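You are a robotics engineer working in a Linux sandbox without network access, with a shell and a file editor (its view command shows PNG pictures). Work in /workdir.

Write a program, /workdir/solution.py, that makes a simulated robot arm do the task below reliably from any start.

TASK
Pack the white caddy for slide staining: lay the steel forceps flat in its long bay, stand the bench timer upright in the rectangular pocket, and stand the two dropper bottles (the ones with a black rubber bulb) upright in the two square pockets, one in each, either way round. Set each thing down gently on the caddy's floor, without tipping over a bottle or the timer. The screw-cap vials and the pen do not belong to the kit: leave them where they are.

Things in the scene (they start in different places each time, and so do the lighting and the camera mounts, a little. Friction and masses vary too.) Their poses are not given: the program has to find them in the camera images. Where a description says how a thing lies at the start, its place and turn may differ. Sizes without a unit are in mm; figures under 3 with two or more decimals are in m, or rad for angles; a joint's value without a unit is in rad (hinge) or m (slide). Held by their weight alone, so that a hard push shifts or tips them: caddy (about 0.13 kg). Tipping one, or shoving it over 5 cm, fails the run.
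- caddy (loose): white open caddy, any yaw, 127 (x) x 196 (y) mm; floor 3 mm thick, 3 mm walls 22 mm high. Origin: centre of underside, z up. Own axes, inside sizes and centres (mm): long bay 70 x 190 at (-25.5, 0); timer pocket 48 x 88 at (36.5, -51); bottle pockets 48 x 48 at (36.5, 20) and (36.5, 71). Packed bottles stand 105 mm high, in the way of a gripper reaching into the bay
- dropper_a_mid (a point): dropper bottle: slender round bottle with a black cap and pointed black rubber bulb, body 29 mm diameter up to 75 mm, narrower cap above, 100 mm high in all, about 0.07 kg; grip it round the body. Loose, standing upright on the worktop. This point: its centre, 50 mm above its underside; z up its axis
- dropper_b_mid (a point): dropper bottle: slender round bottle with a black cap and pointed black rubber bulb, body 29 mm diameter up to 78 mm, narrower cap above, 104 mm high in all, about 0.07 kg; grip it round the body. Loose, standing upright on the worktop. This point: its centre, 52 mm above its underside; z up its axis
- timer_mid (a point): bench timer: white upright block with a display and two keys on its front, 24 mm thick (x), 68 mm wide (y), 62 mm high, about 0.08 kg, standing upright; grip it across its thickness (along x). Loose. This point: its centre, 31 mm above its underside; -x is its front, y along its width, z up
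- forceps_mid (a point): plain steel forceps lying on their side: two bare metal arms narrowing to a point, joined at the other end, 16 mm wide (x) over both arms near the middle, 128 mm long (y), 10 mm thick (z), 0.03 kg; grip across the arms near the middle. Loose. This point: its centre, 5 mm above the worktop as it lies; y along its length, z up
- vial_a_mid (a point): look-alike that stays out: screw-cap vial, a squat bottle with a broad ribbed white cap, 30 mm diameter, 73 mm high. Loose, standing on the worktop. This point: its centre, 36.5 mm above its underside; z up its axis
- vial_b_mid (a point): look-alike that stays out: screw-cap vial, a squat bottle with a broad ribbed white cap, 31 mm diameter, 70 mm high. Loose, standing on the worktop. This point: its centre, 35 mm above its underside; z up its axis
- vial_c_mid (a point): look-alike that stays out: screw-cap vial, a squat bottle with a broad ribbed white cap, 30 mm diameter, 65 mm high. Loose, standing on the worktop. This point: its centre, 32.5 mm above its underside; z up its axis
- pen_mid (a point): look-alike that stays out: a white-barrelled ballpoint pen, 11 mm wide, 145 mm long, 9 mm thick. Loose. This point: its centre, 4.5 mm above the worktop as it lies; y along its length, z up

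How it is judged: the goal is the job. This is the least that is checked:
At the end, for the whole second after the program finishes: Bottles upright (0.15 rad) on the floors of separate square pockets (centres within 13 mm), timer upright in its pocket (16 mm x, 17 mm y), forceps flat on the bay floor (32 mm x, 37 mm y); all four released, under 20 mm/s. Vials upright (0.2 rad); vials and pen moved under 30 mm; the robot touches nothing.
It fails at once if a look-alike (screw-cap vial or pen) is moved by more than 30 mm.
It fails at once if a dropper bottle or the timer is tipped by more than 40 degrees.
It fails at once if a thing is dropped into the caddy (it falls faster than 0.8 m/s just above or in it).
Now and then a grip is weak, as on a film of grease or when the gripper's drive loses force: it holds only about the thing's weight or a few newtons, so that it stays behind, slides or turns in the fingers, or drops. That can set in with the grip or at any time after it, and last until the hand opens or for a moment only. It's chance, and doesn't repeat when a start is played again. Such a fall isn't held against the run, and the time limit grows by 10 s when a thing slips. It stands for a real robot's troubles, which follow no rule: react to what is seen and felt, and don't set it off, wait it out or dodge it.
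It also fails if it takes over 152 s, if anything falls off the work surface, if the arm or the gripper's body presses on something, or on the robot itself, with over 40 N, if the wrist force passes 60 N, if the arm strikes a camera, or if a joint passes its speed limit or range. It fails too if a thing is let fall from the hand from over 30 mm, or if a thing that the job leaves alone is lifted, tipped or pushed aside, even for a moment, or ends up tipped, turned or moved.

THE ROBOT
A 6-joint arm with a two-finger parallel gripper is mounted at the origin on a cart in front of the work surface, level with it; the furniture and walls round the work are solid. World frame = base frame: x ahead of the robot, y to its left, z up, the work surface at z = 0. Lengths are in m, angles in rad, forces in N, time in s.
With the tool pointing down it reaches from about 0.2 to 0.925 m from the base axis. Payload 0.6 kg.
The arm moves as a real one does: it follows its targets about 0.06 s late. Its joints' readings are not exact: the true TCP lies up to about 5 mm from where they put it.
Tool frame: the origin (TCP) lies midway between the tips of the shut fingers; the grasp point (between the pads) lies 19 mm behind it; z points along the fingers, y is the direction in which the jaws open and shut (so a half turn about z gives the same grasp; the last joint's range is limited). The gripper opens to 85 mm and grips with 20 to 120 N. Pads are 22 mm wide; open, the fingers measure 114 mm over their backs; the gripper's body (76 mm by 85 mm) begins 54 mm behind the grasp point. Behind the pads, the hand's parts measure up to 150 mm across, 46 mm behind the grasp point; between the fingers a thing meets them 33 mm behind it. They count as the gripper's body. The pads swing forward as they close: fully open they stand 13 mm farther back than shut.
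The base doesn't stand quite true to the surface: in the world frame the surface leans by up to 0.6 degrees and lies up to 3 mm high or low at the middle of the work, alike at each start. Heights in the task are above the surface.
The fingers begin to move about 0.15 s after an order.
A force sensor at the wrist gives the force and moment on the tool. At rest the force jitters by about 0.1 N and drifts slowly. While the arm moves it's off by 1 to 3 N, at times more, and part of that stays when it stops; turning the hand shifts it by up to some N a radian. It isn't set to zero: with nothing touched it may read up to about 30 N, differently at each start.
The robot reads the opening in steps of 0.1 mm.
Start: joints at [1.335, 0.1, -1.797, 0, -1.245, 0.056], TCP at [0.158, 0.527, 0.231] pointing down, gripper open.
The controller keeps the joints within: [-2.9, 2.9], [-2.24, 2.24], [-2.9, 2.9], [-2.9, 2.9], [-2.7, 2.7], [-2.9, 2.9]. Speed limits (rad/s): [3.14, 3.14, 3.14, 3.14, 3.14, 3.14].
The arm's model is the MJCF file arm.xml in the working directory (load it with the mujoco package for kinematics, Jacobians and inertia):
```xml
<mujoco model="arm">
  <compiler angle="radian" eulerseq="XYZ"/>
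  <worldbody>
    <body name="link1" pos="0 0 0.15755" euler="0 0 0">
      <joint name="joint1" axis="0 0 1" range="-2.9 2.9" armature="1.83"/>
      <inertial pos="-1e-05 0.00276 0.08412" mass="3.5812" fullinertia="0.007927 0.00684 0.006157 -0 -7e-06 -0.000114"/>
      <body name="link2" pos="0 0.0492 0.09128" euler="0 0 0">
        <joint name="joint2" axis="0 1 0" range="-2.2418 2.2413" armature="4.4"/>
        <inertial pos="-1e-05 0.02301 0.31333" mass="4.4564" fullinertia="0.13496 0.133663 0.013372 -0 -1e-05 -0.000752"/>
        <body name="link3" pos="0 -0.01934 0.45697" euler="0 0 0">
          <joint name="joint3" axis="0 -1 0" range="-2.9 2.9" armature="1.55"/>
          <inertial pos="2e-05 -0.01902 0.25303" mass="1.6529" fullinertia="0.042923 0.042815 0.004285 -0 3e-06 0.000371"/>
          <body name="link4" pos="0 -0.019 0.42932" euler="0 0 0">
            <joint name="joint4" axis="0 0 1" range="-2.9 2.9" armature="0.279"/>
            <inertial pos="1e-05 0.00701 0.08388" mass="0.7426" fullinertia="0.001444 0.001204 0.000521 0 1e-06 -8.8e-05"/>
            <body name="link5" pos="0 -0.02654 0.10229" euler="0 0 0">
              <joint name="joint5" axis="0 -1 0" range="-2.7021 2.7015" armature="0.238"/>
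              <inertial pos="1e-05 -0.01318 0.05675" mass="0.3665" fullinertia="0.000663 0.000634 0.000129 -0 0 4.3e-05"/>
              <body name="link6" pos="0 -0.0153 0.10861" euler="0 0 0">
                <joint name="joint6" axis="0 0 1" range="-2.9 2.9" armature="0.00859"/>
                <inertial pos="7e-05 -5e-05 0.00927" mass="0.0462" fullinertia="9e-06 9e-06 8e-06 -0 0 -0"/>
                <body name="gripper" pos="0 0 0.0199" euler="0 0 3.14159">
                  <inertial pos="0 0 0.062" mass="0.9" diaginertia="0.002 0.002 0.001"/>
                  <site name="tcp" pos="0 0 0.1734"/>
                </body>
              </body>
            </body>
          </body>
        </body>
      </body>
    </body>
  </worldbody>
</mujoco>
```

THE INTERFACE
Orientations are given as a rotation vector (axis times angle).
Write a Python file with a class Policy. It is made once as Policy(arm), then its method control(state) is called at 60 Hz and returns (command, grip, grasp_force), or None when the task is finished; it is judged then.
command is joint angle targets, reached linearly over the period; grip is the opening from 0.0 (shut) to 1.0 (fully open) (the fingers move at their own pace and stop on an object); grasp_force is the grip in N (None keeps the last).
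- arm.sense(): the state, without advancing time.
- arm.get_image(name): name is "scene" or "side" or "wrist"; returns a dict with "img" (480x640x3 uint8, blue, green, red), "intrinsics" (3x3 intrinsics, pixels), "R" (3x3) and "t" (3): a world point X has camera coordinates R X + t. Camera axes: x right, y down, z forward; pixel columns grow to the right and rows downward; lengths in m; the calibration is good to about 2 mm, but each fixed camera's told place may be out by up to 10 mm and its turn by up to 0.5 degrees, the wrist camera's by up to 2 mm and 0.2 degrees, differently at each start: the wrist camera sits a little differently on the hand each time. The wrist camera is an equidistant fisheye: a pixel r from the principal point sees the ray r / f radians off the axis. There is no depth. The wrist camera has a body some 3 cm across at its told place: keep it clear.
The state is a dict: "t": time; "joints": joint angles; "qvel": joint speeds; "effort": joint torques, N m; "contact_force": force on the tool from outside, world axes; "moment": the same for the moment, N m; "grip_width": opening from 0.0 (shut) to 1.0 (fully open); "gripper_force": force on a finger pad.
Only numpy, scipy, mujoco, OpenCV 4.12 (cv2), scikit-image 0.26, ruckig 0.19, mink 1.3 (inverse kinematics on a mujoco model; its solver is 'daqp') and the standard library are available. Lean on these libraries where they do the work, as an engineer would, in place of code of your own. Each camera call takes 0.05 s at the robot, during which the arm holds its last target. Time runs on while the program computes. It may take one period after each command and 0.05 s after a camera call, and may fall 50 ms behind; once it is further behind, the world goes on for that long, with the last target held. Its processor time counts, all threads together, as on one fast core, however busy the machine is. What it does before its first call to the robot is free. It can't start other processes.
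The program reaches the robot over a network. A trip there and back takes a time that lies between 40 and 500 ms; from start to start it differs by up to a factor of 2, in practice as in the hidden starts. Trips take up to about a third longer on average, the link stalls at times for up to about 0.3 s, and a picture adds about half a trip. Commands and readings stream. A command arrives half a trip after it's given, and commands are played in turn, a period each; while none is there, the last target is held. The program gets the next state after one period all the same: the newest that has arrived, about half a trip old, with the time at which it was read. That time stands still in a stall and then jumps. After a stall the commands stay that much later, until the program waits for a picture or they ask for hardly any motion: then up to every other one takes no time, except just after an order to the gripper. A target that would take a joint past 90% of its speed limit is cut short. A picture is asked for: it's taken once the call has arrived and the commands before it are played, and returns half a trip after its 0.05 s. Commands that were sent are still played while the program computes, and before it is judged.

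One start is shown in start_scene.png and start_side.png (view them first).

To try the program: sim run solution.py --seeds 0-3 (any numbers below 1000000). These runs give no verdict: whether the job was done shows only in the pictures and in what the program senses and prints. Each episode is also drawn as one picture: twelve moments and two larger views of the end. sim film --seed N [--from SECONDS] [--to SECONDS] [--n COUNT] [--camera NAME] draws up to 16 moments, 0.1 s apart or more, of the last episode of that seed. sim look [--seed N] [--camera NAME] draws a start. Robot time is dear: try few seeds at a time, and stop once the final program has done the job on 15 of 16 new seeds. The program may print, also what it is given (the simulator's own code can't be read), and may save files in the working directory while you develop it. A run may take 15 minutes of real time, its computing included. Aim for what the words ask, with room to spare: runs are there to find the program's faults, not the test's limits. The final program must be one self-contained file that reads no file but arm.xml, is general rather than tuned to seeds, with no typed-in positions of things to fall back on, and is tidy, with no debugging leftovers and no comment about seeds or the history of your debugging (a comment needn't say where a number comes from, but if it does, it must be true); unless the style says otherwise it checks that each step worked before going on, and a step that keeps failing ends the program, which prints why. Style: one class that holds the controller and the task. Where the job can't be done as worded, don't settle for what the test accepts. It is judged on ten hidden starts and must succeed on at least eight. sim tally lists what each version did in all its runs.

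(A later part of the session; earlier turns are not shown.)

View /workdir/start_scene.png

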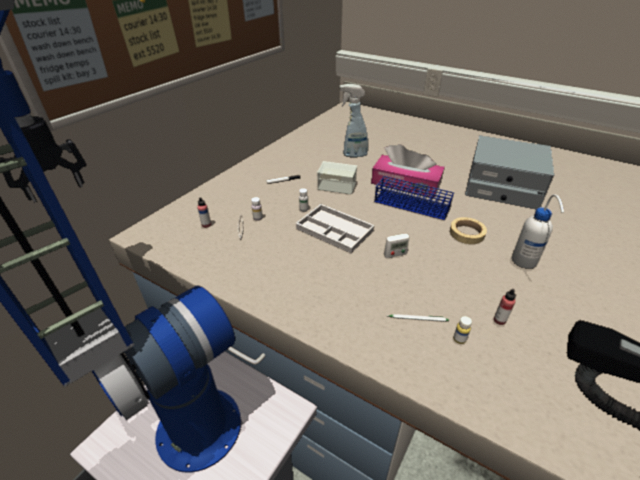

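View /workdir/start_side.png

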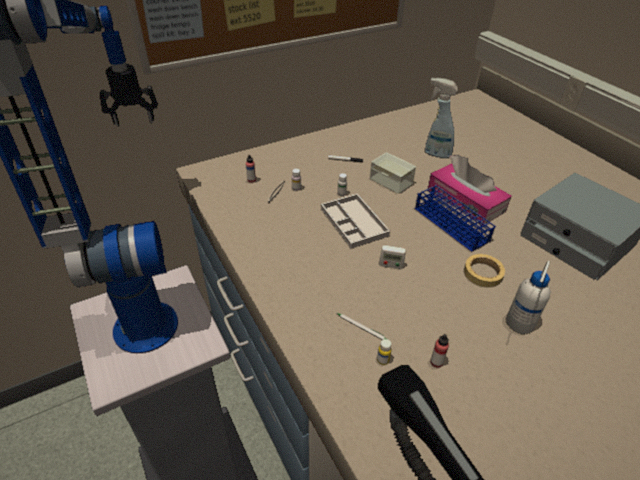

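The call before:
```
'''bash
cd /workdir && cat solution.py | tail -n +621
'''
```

```text
        rest = self.force(12)
        return lambda: np.linalg.norm(self.force(3) - rest) > limit

    def touch_down(self, lowest, speed=4 * MM, limit=2.0, alarm=None):
        """Creeps down until the wrist feels a contact or the arm gets no farther, and takes the load off.
        The target never gets far ahead of the readings, which bounds the force. Returns whether there
        was a contact."""
        yield from self.hold(0.1)
        rest = self.force(8)[2]
        lead = 1 * MM + 0.2 * speed
        blocked = 0.0
        while self.pose[2] > lowest and not (alarm and alarm()):
            z = self.measured_tool()[2, 3]
            if self.force(4)[2] - rest > limit or blocked > 1.0:
                yield from self.move(self.at_height(max(z, self.pose[2])), 0.02)
                return True
            target = min(self.pose[2], max(self.pose[2] - speed * DT, z - lead))
            blocked = 0.0 if self.pose[2] - target > 0.5 * speed * DT else blocked + DT
            yield self.command(self.at_height(target))
        return False

    def set_opening(self, opening):
        """Orders an opening and waits until the fingers have reached it or stopped on something."""
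        self.opening = opening
        before, widths = self.width(), {}
        for _ in range(round(2.5 / DT)):
            yield self.command()
            widths[self.state["t"]] = self.width()
            recent = [width for t, width in widths.items() if t > self.state["t"] - 0.15]
            stopped = self.width() < before - 2 * MM and len(recent) > 5 and np.ptp(recent) < 0.25 * MM
            if stopped or abs(self.width() - opening) < 1 * MM:
                return

    def grip_is_weak(self):
        return self.state["gripper_force"] < 0.6 * GRIP_FORCE

    def hand_is_empty(self):
        return self.width() < 3 * MM

    def look(self):
        yield from self.hold(0.15)
        return make_view(self.arm.get_image("wrist"))

    # ------------------------------------------------------------ planning

    def obstacles(self, apart_from=()):
        things = self.look_alikes + [(t["kind"], t["frame"]) for t in self.kit if t["name"] not in apart_from]
        return np.vstack([solid(*thing) for thing in things] + [solid("caddy", self.caddy), self.overhang])

    def best_pose(self, candidates, opening, points):
        """Chooses among (pose, drawback) for room round the hand and little turning of the last joint.
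        Returns the pose and its clearance."""
        options = []
        for (x, y, z, yaw, pitch), drawback in candidates:
            bearing = np.arctan2(y, x)
            twist = wrap(yaw - bearing)
            if abs(twist) < 2.7:
                pose = np.array([x, y, z, bearing + twist, pitch])
                room = hand_clearance(pose, opening, points)
                outside = overreach(transform(tool_frame(pose), CAMERA), 20 * MM)
                merit = min(room, 8 * MM) + 0.1 * min(room, 40 * MM) - 0.2 * outside - 0.8 * MM * abs(twist)
                options.append((merit - drawback, pose, room))
        return max(options, key=lambda option: option[0])[1:]

    def plan_grip(self, thing, apart_from=()):
        """The pose in which to grip a thing, and the hand's clearance there."""
        kind, T = thing["kind"], thing["frame"]
        turns = np.arange(36) * np.pi / 18 if kind == "dropper" else (np.pi / 2, -np.pi / 2)
        shifts = {"forceps": np.linspace(-32, 32, 17), "timer": np.linspace(-12, 12, 7), "dropper": [0]}[kind]
        places = [(transform(T, np.array([0, s * MM, GRIP_HEIGHT[kind]])), 0.25 * abs(s) * MM) for s in shifts]
        candidates = [((*place, heading(T) + turn, 0), drawback) for turn in turns for place, drawback in places]
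        return self.best_pose(candidates, APPROACH_OPENING[kind], self.obstacles([thing["name"], *apart_from]))

    def plan_place(self, thing, in_hand):
        """For a thing whose frame in the tool's is in_hand: a free slot, the pose at which the thing
        meets its floor, and the hand's clearance there."""
        kind = thing["kind"]
        taken = [t["slot"] for t in self.kit if t is not thing]
        points = self.obstacles([thing["name"]])
        options = []
        for slot in (slot for slot in SLOTS[kind] if slot not in taken):
            place = transform(self.caddy, np.r_[np.array(slot) * MM, FLOOR])
            candidates = []
            for yaw in heading(self.caddy) + np.array([np.pi / 2, -np.pi / 2]):
                offset = transform(tool_frame((0, 0, 0, yaw, 0)), in_hand[:3, 3])
                candidates.append(((*(place - offset), yaw, 0), 0))
            options.append((slot, *self.best_pose(candidates, RELEASE_OPENING[kind], points)))
        return max(options, key=lambda option: min(option[2], 6 * MM))

    def next_thing(self, waiting):
        """The forceps come first, while the bay is open to the hand; but a thing waits for another
        thing of the kit that stands in the way of gripping it."""
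        thing, others = waiting[0], waiting[1:]
        room = self.plan_grip(thing)[1]
        if others and room < 5 * MM:
            gain, blocker = max(((self.plan_grip(thing, [other["name"]])[1] - room, other) for other in others),
                                key=lambda option: option[0])
            if gain > 1 * MM and self.plan_grip(blocker)[1] > room:
                return blocker
        return thing

    def plan_carry(self, thing, goal):
        """A smooth way to a goal pose that passes beside the standing things, or above them if there
        is none. Returns the path at its carrying height."""
        kind = thing["kind"]
        points = self.obstacles([thing["name"]])
        tall, lamp = cKDTree(points[points[:, 2] > 40 * MM, :2]), cKDTree(self.overhang[:, :2])
        low = cKDTree(points[points[:, 2] < 40 * MM, :2])
        # Outlines seen from above, as complex numbers in the hand's frame.
        load = (np.linspace(-0.5, 0.5, 7)[:, None] * SIZE[kind][1] + np.array([-25j, 25j])).ravel() * MM
        hand = np.array([70j, -70j, 90 + 19j, -45]) * MM

        def room(tree, path, outline):
            swept = path[:, :1] + 1j * path[:, 1:2] + outline * np.exp(1j * path[:, 3:4])
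            distances, _ = tree.query(np.stack([swept.real, swept.imag], -1), distance_upper_bound=0.06)
            return np.minimum(distances.min(1), 0.06)

        s = np.linspace(0, 1, 60)[:, None]
        across = np.array([self.pose[1] - goal[1], goal[0] - self.pose[0]])
        across /= np.linalg.norm(across) + 1e-9
        options = []
        for a, b in lattice(*2 * [np.linspace(-0.25, 0.25, 11)]).reshape(-1, 2):
            for turning in (s, s ** 3):
                path = self.pose + s * (goal - self.pose)
                path[:, :2] += 3 * s * (1 - s) * (a * (1 - s) + b * s) * across
                path[:, 3:] = self.pose[3:] + turning * (goal - self.pose)[3:]
                beside, under = room(tall, path, load), room(lamp, path, hand)
                outside = overreach(path, 0.1) + np.maximum(AREA[0][0] + 0.06 - path[:, 0], 0)
                length = np.linalg.norm(np.diff(path[:, :2], axis=0), axis=1).sum()
                over = np.maximum(room(low, path, load[6:8]) < 10 * MM, over_caddy(self.caddy, path[:, :2]))
                cost = length * (1 + 600 * np.mean((0.06 - beside) ** 2) + 30 * outside.mean() + 1.5 * over.mean())
                cost += (beside.min() < 8 * MM) + 300 * max(20 * MM - under.min(), 0)
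                options.append((cost, beside.min(), path))
        _, beside, path = min(options, key=lambda option: option[0])
        path[:, 2] = goal[2] + CARRY_GAP[kind]
        if beside < 8 * MM or min(hand_clearance(p, RELEASE_OPENING[kind], points) for p in path[::3]) < 5 * MM:
            path[:, 2] = goal[2] + 0.125
        return path

    def resting_pose(self, pose, in_hand):
        """A pose lowered until the thing in the hand rests on the worktop."""
        foot = (tool_frame(pose) @ in_hand)[:3, 3]
        return np.r_[pose[:2], pose[2] - foot[2] + self.worktop @ np.r_[1, foot[:2]], pose[3:]]

    def free_stops(self, thing, path, in_hand):
        """Indices of the poses on a path under which the thing could be put down and gripped again."""
        points = self.obstacles([thing["name"]])
        tree = cKDTree(points)
        stops = [0]
        for i in range(2, len(path), 2):
            pose = self.resting_pose(path[i], in_hand)
            T = tool_frame(pose) @ in_hand
            if (not over_caddy(self.caddy, T[:2, 3]) and tree.query(solid(thing["kind"], T))[0].min() > 18 * MM
                    and hand_clearance(pose, APPROACH_OPENING[thing["kind"]], points) > 8 * MM):
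                stops.append(i)
        return stops

    def can_follow(self, poses, points):
        """Whether the arm gets through straight moves with a leaning hand: within its joints' ranges,
        away from the wrist's singularity, and clear of points."""
        self.scratch.update(self.commanded.q)
        for a, b in zip([self.pose, *poses], poses):
            for pose in np.linspace(a, b, 9)[1:]:
                self.solve(self.scratch, pose)
                q = self.scratch.q
                if not 0.28 < -q[4] < 2.0 or np.abs(q[[3, 5]]).max() > 2.75:
                    return False
                if pose[4] and hand_clearance(pose, APPROACH_OPENING["dropper"], points) < 3 * MM:
                    return False
        return True

    def plan_stand_up(self, thing):
        """Poses that stand a fallen bottle up: the hand grips it leaning towards its cap, and sets it
        down a quarter turn later, leaning the other way."""
        T = thing["frame"]
        x, y, _ = transform(T, np.array([0, 0, LEANING_GRIP]))
        ground, bearing = self.worktop @ (1, x, y), np.arctan2(y, x)
        points = self.obstacles([thing["name"]])

        def room(pose):
            camera, wrist = transform(tool_frame(pose), np.array([CAMERA, (0, 0, -0.28)]))
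            clearance = min(hand_clearance(pose, APPROACH_OPENING["dropper"], points), camera[2] - 45 * MM, 15 * MM)
            return clearance - 0.1 * overreach(wrist, 40 * MM)

        def backed(pose, distance):
            return np.r_[transform(tool_frame(pose), np.array([0, 0, -distance])), pose[3:]]

        def raised(pose, pitch=None):
            return np.r_[pose[:2], HOVER + 0.01, pose[3], pose[4] if pitch is None else pitch]

        options = []
        for lean, side in lattice(np.radians([45, 33, 20, 9]), [1, -1]).reshape(-1, 2):
            yaw = bearing + wrap(np.arctan2(side * T[1, 2], side * T[0, 2]) - bearing)
            grip = np.array([x, y, ground + (4 + 11 * np.sin(lean)) * MM, yaw, side * lean])
            for twist in np.linspace(-2.4, 2.4, 13):
                stand = np.array([x, y, ground + LEANING_GRIP, bearing + twist, side * (lean - np.pi / 2)])
                merit = min(room(grip), room(stand))
                if merit > 3 * MM:
                    options.append((merit - 2 * MM * abs(stand[3] - yaw) + 4 * MM * lean, grip, stand))
        for _, grip, stand in sorted(options, key=lambda option: -option[0]):
            near, away = backed(grip, 0.07), backed(stand, 0.06)
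            poses = [raised(near, 0), raised(near), near, grip, raised(grip),
                     raised(stand), stand, away, raised(away), raised(away, 0)]
            if self.can_follow(poses, points):
                return poses
        raise RuntimeError(f"the {thing['name']} has fallen over where the hand cannot stand it up")

    # ------------------------------------------------------------ seeing

    def scan(self, spots, height):
        self.opening = FULL_OPENING
        views = []
        for x, y in spots:
            yield from self.travel(np.array([x, y, height, 0, 0]))
            views.append((yield from self.look()))
        return views

    def scan_worktop(self):
        """A zigzag of pictures across the worktop, from the end that the hand is nearer to."""
        spots = [(0.56 - 0.09 * (i % 2), 0.45 - 0.14 * i) for i in range(7)]
        if self.pose[1] < 0:
            spots = [(1.03 - x, y + 0.02) for x, y in reversed(spots)]
        return (yield from self.scan(spots, 0.32))

    def open_ground(self, places):
        """Whether places are away from the caddy and the look-alikes."""
        free = ~over_caddy(self.caddy, places, 10 * MM)
        for kind, T in self.look_alikes:
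            free &= ~within(T, places, *(np.array(SIZE[kind][:2]) / 2 + 6) * MM)
        return free

    def believed(self, kind, fits, count):
        if fits[count - 1][1] < SURE[kind]:
            raise RuntimeError(f"cannot find the {kind}")
        return [T for T, _ in fits[:count]]

    def take_stock(self, views):
        """Finds the caddy, the look-alikes, the kit and the worktop's plane."""
        self.caddy, = self.believed("caddy", find_caddy(views), 1)
        self.look_alikes = []
        timer, = self.believed("timer", find_timer(views, self.open_ground), 1)
        vials = [T for T, score in find_vials(views, lambda p: self.open_ground(p) & ~within(timer, p, 0.025, 0.045))
                 if score > SURE["vial"]]
        self.look_alikes = [("vial", T) for T in vials] + [("pen", T) for T in find_pen(views, self.open_ground)]
        forceps, = self.believed("forceps", find_forceps(views, self.open_ground), 1)
        droppers = self.believed("dropper", find_droppers(views), 2)
        self.worktop = fit_worktop([(self.caddy, 1 * MM), (forceps, 3 * MM), (timer, 4 * MM)]
                                   + [(T, 2 * MM) for T in droppers] + [(T, 4 * MM) for T in vials])
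        self.kit = [{"name": name, "kind": name.split()[0], "frame": T, "slot": None, "tries": 0}
                    for name, T in zip(("forceps", "timer", "dropper 1", "dropper 2"), (forceps, timer, *droppers))]

    def survey(self):
        """Takes stock of the worktop, with a second row of pictures if anything is missing."""
        self.overhang = find_overhang([make_view(self.arm.get_image(name), False) for name in ("scene", "side")])
        views = yield from self.scan_worktop()
        try:
            self.take_stock(views)
            if len(self.look_alikes) == LOOK_ALIKES:
                return
        except RuntimeError as reason:
            self.report(f"{reason}; looking again")
        self.take_stock(views + (yield from self.scan_worktop()))

    def stereo(self, pose):
        """Two close pictures: one from beside a hovering pose, one from the pose itself."""
        self.opening = FULL_OPENING
        beside = [np.r_[transform(frame(*pose[:4]), np.array([-0.05, side, 0])), pose[3:]] for side in (-0.09, 0.06)]
        points = self.obstacles()
        first = max(beside, key=lambda p: min(hand_clearance(p, FULL_OPENING, points), 0.03)
                    - overreach(p, 0.09) - 0.02 * np.linalg.norm(p[:2] - self.pose[:2]))
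        views = []
        for viewpoint in (first, pose):
            yield from self.travel(viewpoint)
            views.append((yield from self.look()))
        return views

    def measure_caddy(self):
        x, y = self.caddy[:2, 3]
        views = yield from self.stereo(np.array([x, y, HOVER + 0.04, np.arctan2(y, x), 0]))
        self.caddy, = self.believed("caddy", [refit("caddy", views, self.caddy)], 1)

    def on_support(self, T):
        """A frame moved to the height of the worktop, or of the caddy's floor if it is over that."""
        T = T.copy()
        T[2, 3] = self.caddy[2, 3] + FLOOR if over_caddy(self.caddy, T[:2, 3]) else self.worktop @ np.r_[1, T[:2, 3]]
        return T

    def measure(self, thing, views):
        """Updates a thing's frame from close views; returns whether it is there. The hand's shadow
        lies on it, so a lower score will do."""
        kind = thing["kind"]
        models = PACKED_MODELS if over_caddy(self.caddy, thing["frame"][:2, 3]) else MODELS
        T, score = refit(kind, views, self.on_support(thing["frame"]), 0 if kind == "timer" else 3 * MM, models)
        if score < 0.75 * SURE[kind]:
            return False
        thing["frame"] = T if kind == "dropper" else self.on_support(T)
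        return True

    def slot_under(self, thing):
        """The free slot in which a thing rests, if any."""
        kind, T = thing["kind"], np.linalg.inv(self.caddy) @ thing["frame"]
        taken = [t["slot"] for t in self.kit if t is not thing]
        for slot in SLOTS[kind][:1 if kind == "forceps" else None]:
            if slot not in taken and (np.abs(T[:2, 3] / MM - slot) < SLACK[kind]).all() and T[2, 3] < FLOOR + 8 * MM:
                return slot

    def check_packed(self, thing):
        """Looks at a thing that was just let go in the caddy, from both sides, and at the caddy."""
        self.opening = FULL_OPENING
        views = []
        over = frame(*self.pose[:2], HOVER + 0.02, self.pose[3])
        for side in (0.06, -0.1):
            yield from self.travel(np.r_[transform(over, np.array([-0.02, side, 0])), self.pose[3:]])
            views.append((yield from self.look()))
        if fit_level("caddy", views, self.caddy, 0, scale=0.4)[1] < SURE["caddy"]:
            yield from self.measure_caddy()
        T, score = refit(thing["kind"], views, self.on_support(thing["frame"]), 0, PACKED_MODELS)
        if score >= SURE_PACKED[thing["kind"]]:
            thing["frame"] = T
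            thing["slot"] = self.slot_under(thing)
        return thing["slot"] is not None

    def sightings(self, thing, views):
        """Believable fits of a lost thing, best first, other than the rest of the kit."""
        kind = thing["kind"]
        if kind == "dropper":
            fits = find_droppers(views)
        else:
            fits = (find_forceps if kind == "forceps" else find_timer)(views, self.open_ground)
        others = [t["frame"][:2, 3] for t in self.kit if t is not thing and t["kind"] == kind]
        fits = [(T, score) for T, score in fits
                if score >= SURE[kind] and all(np.linalg.norm(T[:2, 3] - other) > 20 * MM for other in others)]
        if not fits and kind == "dropper":
            fits = [(T, score) for T, score in find_fallen_droppers(views, self.open_ground) if score >= SURE[kind]]
        if not fits and over_caddy(self.caddy, thing["frame"][:2, 3], 50 * MM):
            inside = over_caddy(self.caddy, thing["frame"][:2, 3])
            models, sure = (PACKED_MODELS, SURE_PACKED) if inside else (MODELS, SURE)
            T, score = fit_level(kind, views, self.on_support(thing["frame"]), 0 if inside else 3 * MM, models, 2.5)
            fits = [(T, score)] if score >= sure[kind] else []
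        return [T for T, _ in fits]

    def search(self, thing):
        """Looks for a lost thing, first round where it was last, then all over the worktop."""
        x, y = np.clip(thing["frame"][:2, 3], (0.42, -0.28), (0.65, 0.42))
        spots = [(x - 0.06, y + 0.11), (x + 0.02, y + 0.04), (x - 0.06, y - 0.04), (x + 0.02, y - 0.11)]
        for scan in (self.scan(spots, 0.25), self.scan_worktop()):
            found = self.sightings(thing, (yield from scan))
            if found:
                if over_caddy(self.caddy, thing["frame"][:2, 3], 50 * MM):
                    yield from self.measure_caddy()
                thing["frame"] = found[0]
                thing["slot"] = self.slot_under(thing)
                return
        raise RuntimeError(f"the {thing['name']} cannot be found in a position to be gripped")

    # ------------------------------------------------------------ the task

    def let_go(self, thing):
        """Opens the fingers just enough to free a thing, and draws the hand up. Fingers that have shut
        may be on top of the thing and would drag it over, so they rise first."""
        if self.hand_is_empty():
            yield from self.move(self.at_height(max(self.pose[2], HOVER)), 0.15, 0.6)
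        yield from self.set_opening(max(self.opening, RELEASE_OPENING[thing["kind"]]))
        yield from self.move(self.at_height(max(self.pose[2], HOVER)), 0.15, 0.6)

    def reach(self, thing):
        """Brings the open fingers round a thing. Returns what went wrong, if anything."""
        kind = thing["kind"]
        grip, _ = self.plan_grip(thing)
        views = yield from self.stereo(np.r_[grip[:2], HOVER, grip[3:]])
        if not self.measure(thing, views):
            return "it is not where it was last"
        grip, room = self.plan_grip(thing)
        if room < -1 * MM:
            return "there is no room for the hand"
        self.opening = APPROACH_OPENING[kind]
        yield from self.move(np.r_[grip[:2], HOVER, grip[3:]])
        yield from self.set_opening(self.opening)
        early = 4 * MM if kind == "forceps" else 0
        if not (yield from self.move(self.at_height(grip[2] + early), 0.1, 0.4, self.bump_alarm())):
            return "the hand met something on the way down"
        yield from self.settle()
        if kind == "forceps":
            if not (yield from self.touch_down(grip[2] - 12 * MM)):
                return "the surface under it was not felt"
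            thing["frame"][2, 3] = self.pose[2] + pad_setback(self.opening)
            yield from self.move(self.at_height(thing["frame"][2, 3] + GRIP_HEIGHT[kind]), 0.05)
            yield from self.settle()

    def set_down(self, thing, z, held):
        """Lowers the hand until the thing, gripped at the width held, rests on something; it should
        at the hand's height z. The way is slow where a thing that slid could land, unless the grip is
        too weak to press on it. Returns how early it landed."""
        def moved():
            return abs(self.width() - held) > 2 * MM

        def yielding():
            return thing["kind"] == "forceps" or (self.grip_is_weak() and not moved())

        bumped = self.bump_alarm(6.0)
        slid = moved()
        airborne = z + (52 * MM if slid else 34 * MM)
        if self.pose[2] > airborne:
            yield from self.move(self.at_height(airborne), 0.08, 0.5,
                                 lambda: moved() != slid or bumped() or self.hand_is_empty())
            yield from self.settle()
        if yielding() and self.pose[2] > z + 4 * MM:
            yield from self.move(self.at_height(z + 4 * MM), 0.04 if thing["kind"] == "forceps" else 0.02, 0.5,
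                                 lambda: not yielding() or bumped() or self.hand_is_empty())
            yield from self.settle()
        if not (bumped() or (yield from self.touch_down(z + 4 * MM, 9 * MM, 2.5, self.hand_is_empty))):
            yield from self.touch_down(z - 7 * MM, 4 * MM, 1.0, self.hand_is_empty)
        if moved():
            # The fingertips may rest on the thing's shoulder.
            yield from self.move(self.at_height(self.pose[2] + 1 * MM), 0.02)
        return self.pose[2] - z

    def carry(self, thing):
        """Grips the thing between the fingers and sets it down in its slot. If the grip gives way, it
        is set down at the nearest free place instead. Returns what went wrong, if anything."""
        kind = thing["kind"]
        in_hand = np.linalg.inv(tool_frame(self.pose)) @ thing["frame"]
        _, goal, room = self.plan_place(thing, in_hand)
        if room < -2 * MM:
            return "there is no room for the hand in the caddy"
        start = self.pose.copy()
        path = self.plan_carry(thing, goal)
        stops = self.free_stops(thing, path, in_hand)
        last = len(path) - 1

        yield from self.set_opening(0)
        held = self.width()
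        if abs(held - SIZE[kind][0] * MM) > 7 * MM:
            return f"the fingers closed to {held / MM:.1f} mm"
        if self.grip_is_weak():
            return "the grip is weak"

        def slipping():
            return self.grip_is_weak() or self.width() < held - 2 * MM

        def go_to_nearest(indices):
            here = np.linalg.norm(path[:, :2] - self.pose[:2], axis=1).argmin()
            index = min(indices, key=lambda i: abs(i - here))
            if np.linalg.norm(path[index, :2] - self.pose[:2]) > (0.5 * MM if index in (0, last) else 10 * MM):
                yield from self.move(self.at_height(path[0, 2]), 0.1, 0.5, self.hand_is_empty)
                way = path[here:index + 1] if index > here else path[index:here + 1][::-1]
                yield from self.follow([self.pose, *way[1:-1], way[-1]], 0.12, 0.5, self.hand_is_empty)
            return index

        def resting_height(index):
            return {0: start, last: goal}.get(index, self.resting_pose(self.pose, in_hand))[2]

        through = yield from self.move(path[0], 0.1 if kind == "forceps" else 0.05, 0.4, slipping)
        if through:
            yield from self.settle()
            through = not slipping() and (yield from self.follow(path, 0.13, 0.4, slipping))
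        if not through:
            yield from self.settle()
            if self.state["gripper_force"] < 0.1:
                yield from self.hold(0.3)
        stop = last
        if not through and not self.hand_is_empty():
            self.report(f"the grip on the {thing['name']} gives way")
            stop = yield from go_to_nearest([*stops, last])
        if not self.hand_is_empty():
            early = yield from self.set_down(thing, resting_height(stop), held)
            if stop == last and early > WALL - 4 * MM and not slipping():
                self.report(f"the {thing['name']} may have landed on a wall")
                stop = yield from go_to_nearest(stops)
                yield from self.set_down(thing, resting_height(stop), held)
        thing["frame"] = self.on_support(tool_frame(self.pose) @ in_hand)
        if self.hand_is_empty():
            return "it fell from the hand"
        if stop != last:
            return "it had to be put down"

    def stand_up(self, thing):
        """Stands a fallen bottle up on the worktop. Returns what went wrong, if anything."""
        poses = self.plan_stand_up(thing)
        way_in, (grip, lifted, turned, stand), way_out = poses[:3], poses[3:7], poses[7:]
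        self.opening = APPROACH_OPENING["dropper"]
        yield from self.travel(way_in[0])
        for pose in way_in[1:]:
            yield from self.move(pose, 0.2)
        if (yield from self.move(grip, 0.05, 0.4, self.bump_alarm())):
            yield from self.settle()
            yield from self.set_opening(0)
        held = self.width()
        if abs(held - SIZE["dropper"][0] * MM) > 4 * MM or self.grip_is_weak():
            trouble, way_out = "it could not be gripped as it lies", way_in[::-1]
        else:
            in_hand = np.linalg.inv(tool_frame(grip)) @ thing["frame"]
            yield from self.move(lifted, 0.15, 0.6)
            yield from self.move(turned, 0.15, 0.6)
            if not self.hand_is_empty():
                yield from self.set_down(thing, stand[2], held)
            thing["frame"] = self.on_support(frame(*(tool_frame(self.pose) @ in_hand)[:3, 3]))
            trouble = "it fell from the hand" if self.hand_is_empty() else None
            way_out = way_out[1:] if trouble else way_out
        yield from self.set_opening(APPROACH_OPENING["dropper"])
        for pose in way_out:
            yield from self.move(pose, 0.2, 0.8)
        return trouble

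    def pack(self, thing):
        """Puts a thing in its slot. Returns what went wrong, if anything."""
        trouble = (yield from self.reach(thing)) or (yield from self.carry(thing))
        yield from self.let_go(thing)
        if not trouble and not (yield from self.check_packed(thing)):
            trouble = "it is not seen in its place"
        return trouble

    def attempt(self, action, thing):
        """Tries an action once; if it fails, finds out where that has left the thing."""
        trouble = yield from action(thing)
        if trouble:
            thing["tries"] += 1
            if thing["tries"] == TRIES:
                raise RuntimeError(f"the {thing['name']} failed {TRIES} times; the last time {trouble}")
            self.report(f"{thing['name']}: {trouble}")
            if trouble not in UNDISTURBED:
                yield from self.search(thing)

    def run(self):
        self.commanded.update(np.asarray(self.state["joints"], float))
        T = self.measured_tool()
        self.pose = np.r_[T[:3, 3], heading(T), 0]
        yield from self.survey()
        yield from self.measure_caddy()
        while waiting := [thing for thing in self.kit if thing["slot"] is None]:
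            fallen = [thing for thing in waiting if thing["frame"][2, 2] < 0.5]
            thing = fallen[0] if fallen else self.next_thing(waiting)
            yield from self.attempt(self.stand_up if fallen else self.pack, thing)
            if thing["slot"]:
                x, y = transform(np.linalg.inv(self.caddy), thing["frame"][:3, 3])[:2] / MM - thing["slot"]
                self.report(f"{thing['name']}: packed, ({x:.1f}, {y:.1f}) mm from the middle of its place")
```

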